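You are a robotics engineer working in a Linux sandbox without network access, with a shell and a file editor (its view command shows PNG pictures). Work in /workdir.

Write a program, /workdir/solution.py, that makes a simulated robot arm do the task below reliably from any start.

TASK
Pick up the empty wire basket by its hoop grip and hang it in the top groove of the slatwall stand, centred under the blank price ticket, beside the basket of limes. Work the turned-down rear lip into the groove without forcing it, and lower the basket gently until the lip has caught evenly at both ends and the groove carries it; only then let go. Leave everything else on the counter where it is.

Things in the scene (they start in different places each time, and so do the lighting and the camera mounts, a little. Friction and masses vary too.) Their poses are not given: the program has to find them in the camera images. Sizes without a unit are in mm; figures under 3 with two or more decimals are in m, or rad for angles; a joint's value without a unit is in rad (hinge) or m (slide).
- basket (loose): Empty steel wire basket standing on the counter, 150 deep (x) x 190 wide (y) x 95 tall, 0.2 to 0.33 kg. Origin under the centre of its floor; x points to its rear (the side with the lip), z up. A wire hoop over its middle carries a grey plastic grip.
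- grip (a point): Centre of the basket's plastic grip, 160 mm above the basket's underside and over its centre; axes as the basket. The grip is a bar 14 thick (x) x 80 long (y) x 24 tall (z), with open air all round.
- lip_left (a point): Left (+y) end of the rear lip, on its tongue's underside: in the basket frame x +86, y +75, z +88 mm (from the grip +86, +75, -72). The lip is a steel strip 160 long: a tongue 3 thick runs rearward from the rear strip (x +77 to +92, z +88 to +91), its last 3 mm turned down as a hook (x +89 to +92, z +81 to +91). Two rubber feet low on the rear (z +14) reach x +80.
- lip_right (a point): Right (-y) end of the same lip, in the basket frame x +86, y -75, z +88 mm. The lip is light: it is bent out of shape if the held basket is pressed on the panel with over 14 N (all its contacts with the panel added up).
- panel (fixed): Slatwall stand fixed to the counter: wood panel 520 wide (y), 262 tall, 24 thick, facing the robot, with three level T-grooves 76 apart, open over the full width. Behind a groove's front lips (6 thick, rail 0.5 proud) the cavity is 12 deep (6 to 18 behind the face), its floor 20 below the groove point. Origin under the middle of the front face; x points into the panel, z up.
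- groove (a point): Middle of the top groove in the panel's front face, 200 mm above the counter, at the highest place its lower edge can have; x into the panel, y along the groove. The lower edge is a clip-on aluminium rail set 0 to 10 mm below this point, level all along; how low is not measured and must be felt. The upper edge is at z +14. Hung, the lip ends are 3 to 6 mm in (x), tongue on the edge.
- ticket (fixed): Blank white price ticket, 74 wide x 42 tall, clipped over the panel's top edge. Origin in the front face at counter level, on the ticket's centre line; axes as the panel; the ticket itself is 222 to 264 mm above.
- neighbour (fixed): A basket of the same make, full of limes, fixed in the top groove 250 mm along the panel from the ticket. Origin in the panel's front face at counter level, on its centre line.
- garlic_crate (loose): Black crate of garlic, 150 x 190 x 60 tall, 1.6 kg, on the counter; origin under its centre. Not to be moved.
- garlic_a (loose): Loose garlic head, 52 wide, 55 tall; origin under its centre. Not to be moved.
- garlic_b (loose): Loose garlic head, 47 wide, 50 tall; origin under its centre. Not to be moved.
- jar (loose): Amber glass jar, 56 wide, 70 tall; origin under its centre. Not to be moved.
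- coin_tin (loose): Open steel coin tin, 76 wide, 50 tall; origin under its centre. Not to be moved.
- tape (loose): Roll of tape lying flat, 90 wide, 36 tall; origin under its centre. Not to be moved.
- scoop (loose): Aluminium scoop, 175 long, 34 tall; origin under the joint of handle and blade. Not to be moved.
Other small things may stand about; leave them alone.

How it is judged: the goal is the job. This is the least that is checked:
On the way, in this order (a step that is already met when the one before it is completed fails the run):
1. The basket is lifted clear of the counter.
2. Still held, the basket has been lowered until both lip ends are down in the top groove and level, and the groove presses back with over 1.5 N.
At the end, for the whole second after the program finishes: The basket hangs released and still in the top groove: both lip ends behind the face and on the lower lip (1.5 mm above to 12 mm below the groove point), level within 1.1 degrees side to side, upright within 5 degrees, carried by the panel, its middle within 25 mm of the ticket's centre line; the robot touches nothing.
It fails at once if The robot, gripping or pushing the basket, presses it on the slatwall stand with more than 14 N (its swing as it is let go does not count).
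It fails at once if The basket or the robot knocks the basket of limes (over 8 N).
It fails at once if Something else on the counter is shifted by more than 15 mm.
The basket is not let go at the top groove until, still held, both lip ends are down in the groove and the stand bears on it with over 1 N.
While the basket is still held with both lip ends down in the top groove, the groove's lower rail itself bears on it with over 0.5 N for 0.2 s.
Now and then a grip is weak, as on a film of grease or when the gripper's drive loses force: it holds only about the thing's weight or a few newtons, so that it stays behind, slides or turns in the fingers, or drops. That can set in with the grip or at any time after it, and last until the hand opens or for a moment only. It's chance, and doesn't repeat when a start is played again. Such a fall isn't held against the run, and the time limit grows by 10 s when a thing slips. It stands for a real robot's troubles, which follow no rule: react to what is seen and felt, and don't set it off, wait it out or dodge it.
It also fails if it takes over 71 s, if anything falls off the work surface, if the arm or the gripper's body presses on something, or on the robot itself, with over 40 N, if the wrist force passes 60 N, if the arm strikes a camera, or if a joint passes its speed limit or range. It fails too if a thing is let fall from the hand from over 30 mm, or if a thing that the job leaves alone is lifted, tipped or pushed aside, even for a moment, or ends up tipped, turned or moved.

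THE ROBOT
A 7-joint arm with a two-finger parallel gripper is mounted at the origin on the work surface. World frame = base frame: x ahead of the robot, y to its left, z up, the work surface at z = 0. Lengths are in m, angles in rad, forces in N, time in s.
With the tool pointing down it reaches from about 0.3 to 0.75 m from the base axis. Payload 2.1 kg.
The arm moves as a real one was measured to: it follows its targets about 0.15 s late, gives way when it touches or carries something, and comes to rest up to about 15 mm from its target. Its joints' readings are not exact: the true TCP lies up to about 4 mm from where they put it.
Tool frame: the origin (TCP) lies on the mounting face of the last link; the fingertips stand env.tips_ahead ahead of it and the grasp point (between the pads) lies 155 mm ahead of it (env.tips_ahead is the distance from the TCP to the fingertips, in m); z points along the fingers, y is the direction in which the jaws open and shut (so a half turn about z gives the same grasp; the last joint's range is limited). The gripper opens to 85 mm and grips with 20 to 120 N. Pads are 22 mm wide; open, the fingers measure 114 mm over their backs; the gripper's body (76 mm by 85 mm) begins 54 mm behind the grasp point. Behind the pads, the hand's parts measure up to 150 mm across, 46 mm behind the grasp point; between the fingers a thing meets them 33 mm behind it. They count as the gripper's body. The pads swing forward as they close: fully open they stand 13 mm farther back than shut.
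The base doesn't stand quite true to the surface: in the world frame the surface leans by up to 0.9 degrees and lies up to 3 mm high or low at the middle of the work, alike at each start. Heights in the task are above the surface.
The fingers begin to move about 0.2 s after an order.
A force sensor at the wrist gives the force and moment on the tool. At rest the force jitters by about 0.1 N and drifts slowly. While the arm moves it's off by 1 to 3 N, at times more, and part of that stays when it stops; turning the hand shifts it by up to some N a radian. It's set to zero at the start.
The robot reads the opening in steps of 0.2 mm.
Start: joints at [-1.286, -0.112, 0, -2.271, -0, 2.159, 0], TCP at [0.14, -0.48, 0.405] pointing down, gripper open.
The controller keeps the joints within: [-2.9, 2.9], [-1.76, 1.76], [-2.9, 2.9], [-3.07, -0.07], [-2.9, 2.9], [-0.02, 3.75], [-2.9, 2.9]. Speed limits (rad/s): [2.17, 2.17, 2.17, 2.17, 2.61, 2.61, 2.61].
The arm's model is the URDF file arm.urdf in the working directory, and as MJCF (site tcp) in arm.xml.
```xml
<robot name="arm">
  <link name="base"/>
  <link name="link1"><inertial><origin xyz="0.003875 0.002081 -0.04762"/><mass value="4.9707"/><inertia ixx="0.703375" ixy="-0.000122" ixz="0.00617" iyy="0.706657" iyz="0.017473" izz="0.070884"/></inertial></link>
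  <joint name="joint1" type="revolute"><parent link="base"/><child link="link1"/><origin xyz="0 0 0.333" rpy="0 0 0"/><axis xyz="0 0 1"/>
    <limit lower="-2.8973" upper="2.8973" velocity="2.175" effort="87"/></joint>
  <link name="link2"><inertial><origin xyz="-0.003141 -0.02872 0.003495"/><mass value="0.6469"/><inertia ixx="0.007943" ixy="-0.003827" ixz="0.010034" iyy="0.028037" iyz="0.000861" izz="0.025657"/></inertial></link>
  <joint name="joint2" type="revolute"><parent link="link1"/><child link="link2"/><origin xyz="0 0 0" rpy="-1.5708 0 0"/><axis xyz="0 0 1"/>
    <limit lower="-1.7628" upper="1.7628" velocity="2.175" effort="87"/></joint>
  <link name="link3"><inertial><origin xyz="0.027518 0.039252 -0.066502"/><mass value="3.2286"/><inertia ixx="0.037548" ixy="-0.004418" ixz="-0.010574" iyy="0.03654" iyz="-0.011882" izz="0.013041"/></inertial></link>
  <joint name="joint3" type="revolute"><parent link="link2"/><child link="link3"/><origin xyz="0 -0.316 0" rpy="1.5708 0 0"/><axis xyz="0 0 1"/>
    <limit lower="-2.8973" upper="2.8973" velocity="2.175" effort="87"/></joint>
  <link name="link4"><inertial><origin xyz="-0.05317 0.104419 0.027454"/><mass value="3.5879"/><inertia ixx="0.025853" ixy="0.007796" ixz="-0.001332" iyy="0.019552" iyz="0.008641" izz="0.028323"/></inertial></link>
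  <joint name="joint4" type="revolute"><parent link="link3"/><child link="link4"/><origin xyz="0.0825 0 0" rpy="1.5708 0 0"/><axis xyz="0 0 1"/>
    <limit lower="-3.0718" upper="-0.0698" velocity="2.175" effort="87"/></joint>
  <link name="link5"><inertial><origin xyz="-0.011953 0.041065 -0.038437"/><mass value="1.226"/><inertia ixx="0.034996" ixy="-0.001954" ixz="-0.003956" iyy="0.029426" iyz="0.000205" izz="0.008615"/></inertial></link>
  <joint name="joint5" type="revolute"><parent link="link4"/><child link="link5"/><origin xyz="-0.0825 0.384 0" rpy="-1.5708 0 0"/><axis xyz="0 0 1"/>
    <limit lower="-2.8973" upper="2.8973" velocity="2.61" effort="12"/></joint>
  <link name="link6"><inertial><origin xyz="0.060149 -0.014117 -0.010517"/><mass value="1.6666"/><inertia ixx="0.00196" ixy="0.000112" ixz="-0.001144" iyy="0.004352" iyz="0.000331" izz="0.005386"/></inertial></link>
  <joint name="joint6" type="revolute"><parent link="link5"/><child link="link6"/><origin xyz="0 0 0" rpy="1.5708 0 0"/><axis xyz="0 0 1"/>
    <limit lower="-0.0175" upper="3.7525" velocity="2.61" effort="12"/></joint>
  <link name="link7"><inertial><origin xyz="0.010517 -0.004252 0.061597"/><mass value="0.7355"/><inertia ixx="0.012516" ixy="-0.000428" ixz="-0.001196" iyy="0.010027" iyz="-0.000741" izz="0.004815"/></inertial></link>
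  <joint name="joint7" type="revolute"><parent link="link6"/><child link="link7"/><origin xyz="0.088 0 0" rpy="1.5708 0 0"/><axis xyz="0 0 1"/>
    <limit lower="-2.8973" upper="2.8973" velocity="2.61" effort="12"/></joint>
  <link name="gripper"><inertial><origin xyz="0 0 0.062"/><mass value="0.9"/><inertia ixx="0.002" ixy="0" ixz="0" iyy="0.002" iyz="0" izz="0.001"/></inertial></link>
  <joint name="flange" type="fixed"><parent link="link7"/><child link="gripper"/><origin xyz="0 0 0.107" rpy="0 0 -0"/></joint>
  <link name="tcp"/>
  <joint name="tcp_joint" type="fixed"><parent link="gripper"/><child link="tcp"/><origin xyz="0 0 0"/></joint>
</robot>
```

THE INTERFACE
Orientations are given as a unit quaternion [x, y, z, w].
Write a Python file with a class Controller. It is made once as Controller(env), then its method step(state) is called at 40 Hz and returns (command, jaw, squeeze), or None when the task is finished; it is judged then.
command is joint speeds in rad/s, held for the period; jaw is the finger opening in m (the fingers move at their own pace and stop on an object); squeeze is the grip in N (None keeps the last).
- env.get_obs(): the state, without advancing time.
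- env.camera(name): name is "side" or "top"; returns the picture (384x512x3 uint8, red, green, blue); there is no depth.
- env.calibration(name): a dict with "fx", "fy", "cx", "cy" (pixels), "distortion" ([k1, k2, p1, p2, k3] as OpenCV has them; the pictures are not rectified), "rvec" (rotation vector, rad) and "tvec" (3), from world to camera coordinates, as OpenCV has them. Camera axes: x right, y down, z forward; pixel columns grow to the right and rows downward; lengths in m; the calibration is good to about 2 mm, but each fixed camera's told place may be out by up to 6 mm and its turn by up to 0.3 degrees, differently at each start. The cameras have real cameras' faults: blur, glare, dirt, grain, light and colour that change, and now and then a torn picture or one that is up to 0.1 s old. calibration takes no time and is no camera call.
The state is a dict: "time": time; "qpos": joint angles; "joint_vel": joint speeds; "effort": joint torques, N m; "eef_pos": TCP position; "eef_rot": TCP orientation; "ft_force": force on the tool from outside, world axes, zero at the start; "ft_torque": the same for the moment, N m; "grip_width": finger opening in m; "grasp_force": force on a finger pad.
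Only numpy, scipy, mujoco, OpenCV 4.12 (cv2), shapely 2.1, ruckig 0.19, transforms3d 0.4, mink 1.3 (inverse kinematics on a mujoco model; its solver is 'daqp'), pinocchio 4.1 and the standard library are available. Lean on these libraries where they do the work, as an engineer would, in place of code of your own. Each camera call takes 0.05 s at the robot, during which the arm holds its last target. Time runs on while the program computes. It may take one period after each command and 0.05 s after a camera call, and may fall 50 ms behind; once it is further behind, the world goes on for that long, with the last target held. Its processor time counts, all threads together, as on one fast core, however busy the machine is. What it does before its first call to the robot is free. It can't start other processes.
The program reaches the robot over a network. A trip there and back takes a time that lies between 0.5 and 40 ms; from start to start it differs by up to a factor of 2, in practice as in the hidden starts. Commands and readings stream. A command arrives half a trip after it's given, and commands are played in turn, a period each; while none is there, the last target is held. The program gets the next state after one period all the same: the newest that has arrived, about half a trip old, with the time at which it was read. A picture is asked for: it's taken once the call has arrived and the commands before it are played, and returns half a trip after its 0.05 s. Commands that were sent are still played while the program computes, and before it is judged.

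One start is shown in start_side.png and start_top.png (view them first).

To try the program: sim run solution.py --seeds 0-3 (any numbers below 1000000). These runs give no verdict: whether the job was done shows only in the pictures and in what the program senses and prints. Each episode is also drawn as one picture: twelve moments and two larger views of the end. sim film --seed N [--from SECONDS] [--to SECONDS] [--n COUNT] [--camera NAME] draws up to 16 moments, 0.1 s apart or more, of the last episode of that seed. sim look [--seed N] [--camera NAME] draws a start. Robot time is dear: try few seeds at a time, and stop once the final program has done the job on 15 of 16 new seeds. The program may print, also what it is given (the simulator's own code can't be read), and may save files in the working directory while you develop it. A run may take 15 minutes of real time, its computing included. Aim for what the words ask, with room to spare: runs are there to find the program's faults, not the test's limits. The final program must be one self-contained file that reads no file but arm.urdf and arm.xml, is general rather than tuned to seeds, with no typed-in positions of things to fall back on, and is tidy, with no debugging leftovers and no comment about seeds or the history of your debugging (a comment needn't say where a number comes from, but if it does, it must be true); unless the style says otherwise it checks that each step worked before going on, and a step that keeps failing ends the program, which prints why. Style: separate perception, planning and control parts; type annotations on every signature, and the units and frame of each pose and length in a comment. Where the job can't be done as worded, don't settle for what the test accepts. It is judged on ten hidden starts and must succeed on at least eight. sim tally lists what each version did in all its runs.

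```bash
cd /workdir; ls -la; cat arm.xml; sim --help; nproc; python3 --version
```

View /workdir/start_side.png

View /workdir/start_top.png

```text
total 536
drwxr-xr-x  3 agent agent   4096 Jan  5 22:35 .
drwxr-xr-x 23 root  root    4096 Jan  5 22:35 ..
-rw-r--r--  1 agent agent   3558 Jan  1  1970 arm.urdf
-rw-r--r--  1 agent agent   2530 Jan  1  1970 arm.xml
drwxr-xr-x  2 agent agent   4096 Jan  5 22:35 pics
-rw-r--r--  1 agent agent 221153 Jan  1  1970 start_side.png
-rw-r--r--  1 agent agent 306184 Jan  1  1970 start_top.png
<mujoco model="arm">
  <compiler angle="radian" eulerseq="XYZ"/>
  <worldbody>
    <body name="link1" pos="0 0 0.333" euler="0 0 0">
      <joint name="joint1" axis="0 0 1" range="-2.8973 2.8973" armature="0.135"/>
      <inertial pos="0.003875 0.002081 -0.04762" mass="4.9707" fullinertia="0.703375 0.706657 0.070884 -0.000122 0.00617 0.017473"/>
      <body name="link2" pos="0 0 0" euler="-1.5708 0 0">
        <joint name="joint2" axis="0 0 1" range="-1.7628 1.7628" armature="0.271"/>
        <inertial pos="-0.003141 -0.02872 0.003495" mass="0.6469" fullinertia="0.007943 0.028037 0.025657 -0.003827 0.010034 0.000861"/>
        <body name="link3" pos="0 -0.316 0" euler="1.5708 0 0">
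          <joint name="joint3" axis="0 0 1" range="-2.8973 2.8973" armature="0.0984"/>
          <inertial pos="0.027518 0.039252 -0.066502" mass="3.2286" fullinertia="0.037548 0.03654 0.013041 -0.004418 -0.010574 -0.011882"/>
          <body name="link4" pos="0.0825 0 0" euler="1.5708 0 0">
            <joint name="joint4" axis="0 0 1" range="-3.0718 -0.0698" armature="0.0771"/>
            <inertial pos="-0.05317 0.104419 0.027454" mass="3.5879" fullinertia="0.025853 0.019552 0.028323 0.007796 -0.001332 0.008641"/>
            <body name="link5" pos="-0.0825 0.384 0" euler="-1.5708 0 0">
              <joint name="joint5" axis="0 0 1" range="-2.8973 2.8973" armature="0.0378"/>
              <inertial pos="-0.011953 0.041065 -0.038437" mass="1.226" fullinertia="0.034996 0.029426 0.008615 -0.001954 -0.003956 0.000205"/>
              <body name="link6" pos="0 0 0" euler="1.5708 0 0">
                <joint name="joint6" axis="0 0 1" range="-0.0175 3.7525" armature="0.0402"/>
                <inertial pos="0.060149 -0.014117 -0.010517" mass="1.6666" fullinertia="0.00196 0.004352 0.005386 0.000112 -0.001144 0.000331"/>
                <body name="link7" pos="0.088 0 0" euler="1.5708 0 0">
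                  <joint name="joint7" axis="0 0 1" range="-2.8973 2.8973" armature="0.0228"/>
                  <inertial pos="0.010517 -0.004252 0.061597" mass="0.7355" fullinertia="0.012516 0.010027 0.004815 -0.000428 -0.001196 -0.000741"/>
                  <body name="gripper" pos="0 0 0.107" euler="0 0 -0">
                    <inertial pos="0 0 0.062" mass="0.9" diaginertia="0.002 0.002 0.001"/>
                    <site name="tcp" pos="0 0 0"/>
                  </body>
                </body>
              </body>
            </body>
          </body>
        </body>
      </body>
    </body>
  </worldbody>
</mujoco>usage: sim [-h] {run,look,film,tally} ...

positional arguments:
  {run,look,film,tally}

options:
  -h, --help            show this help message and exit
4
Python 3.13.15
```

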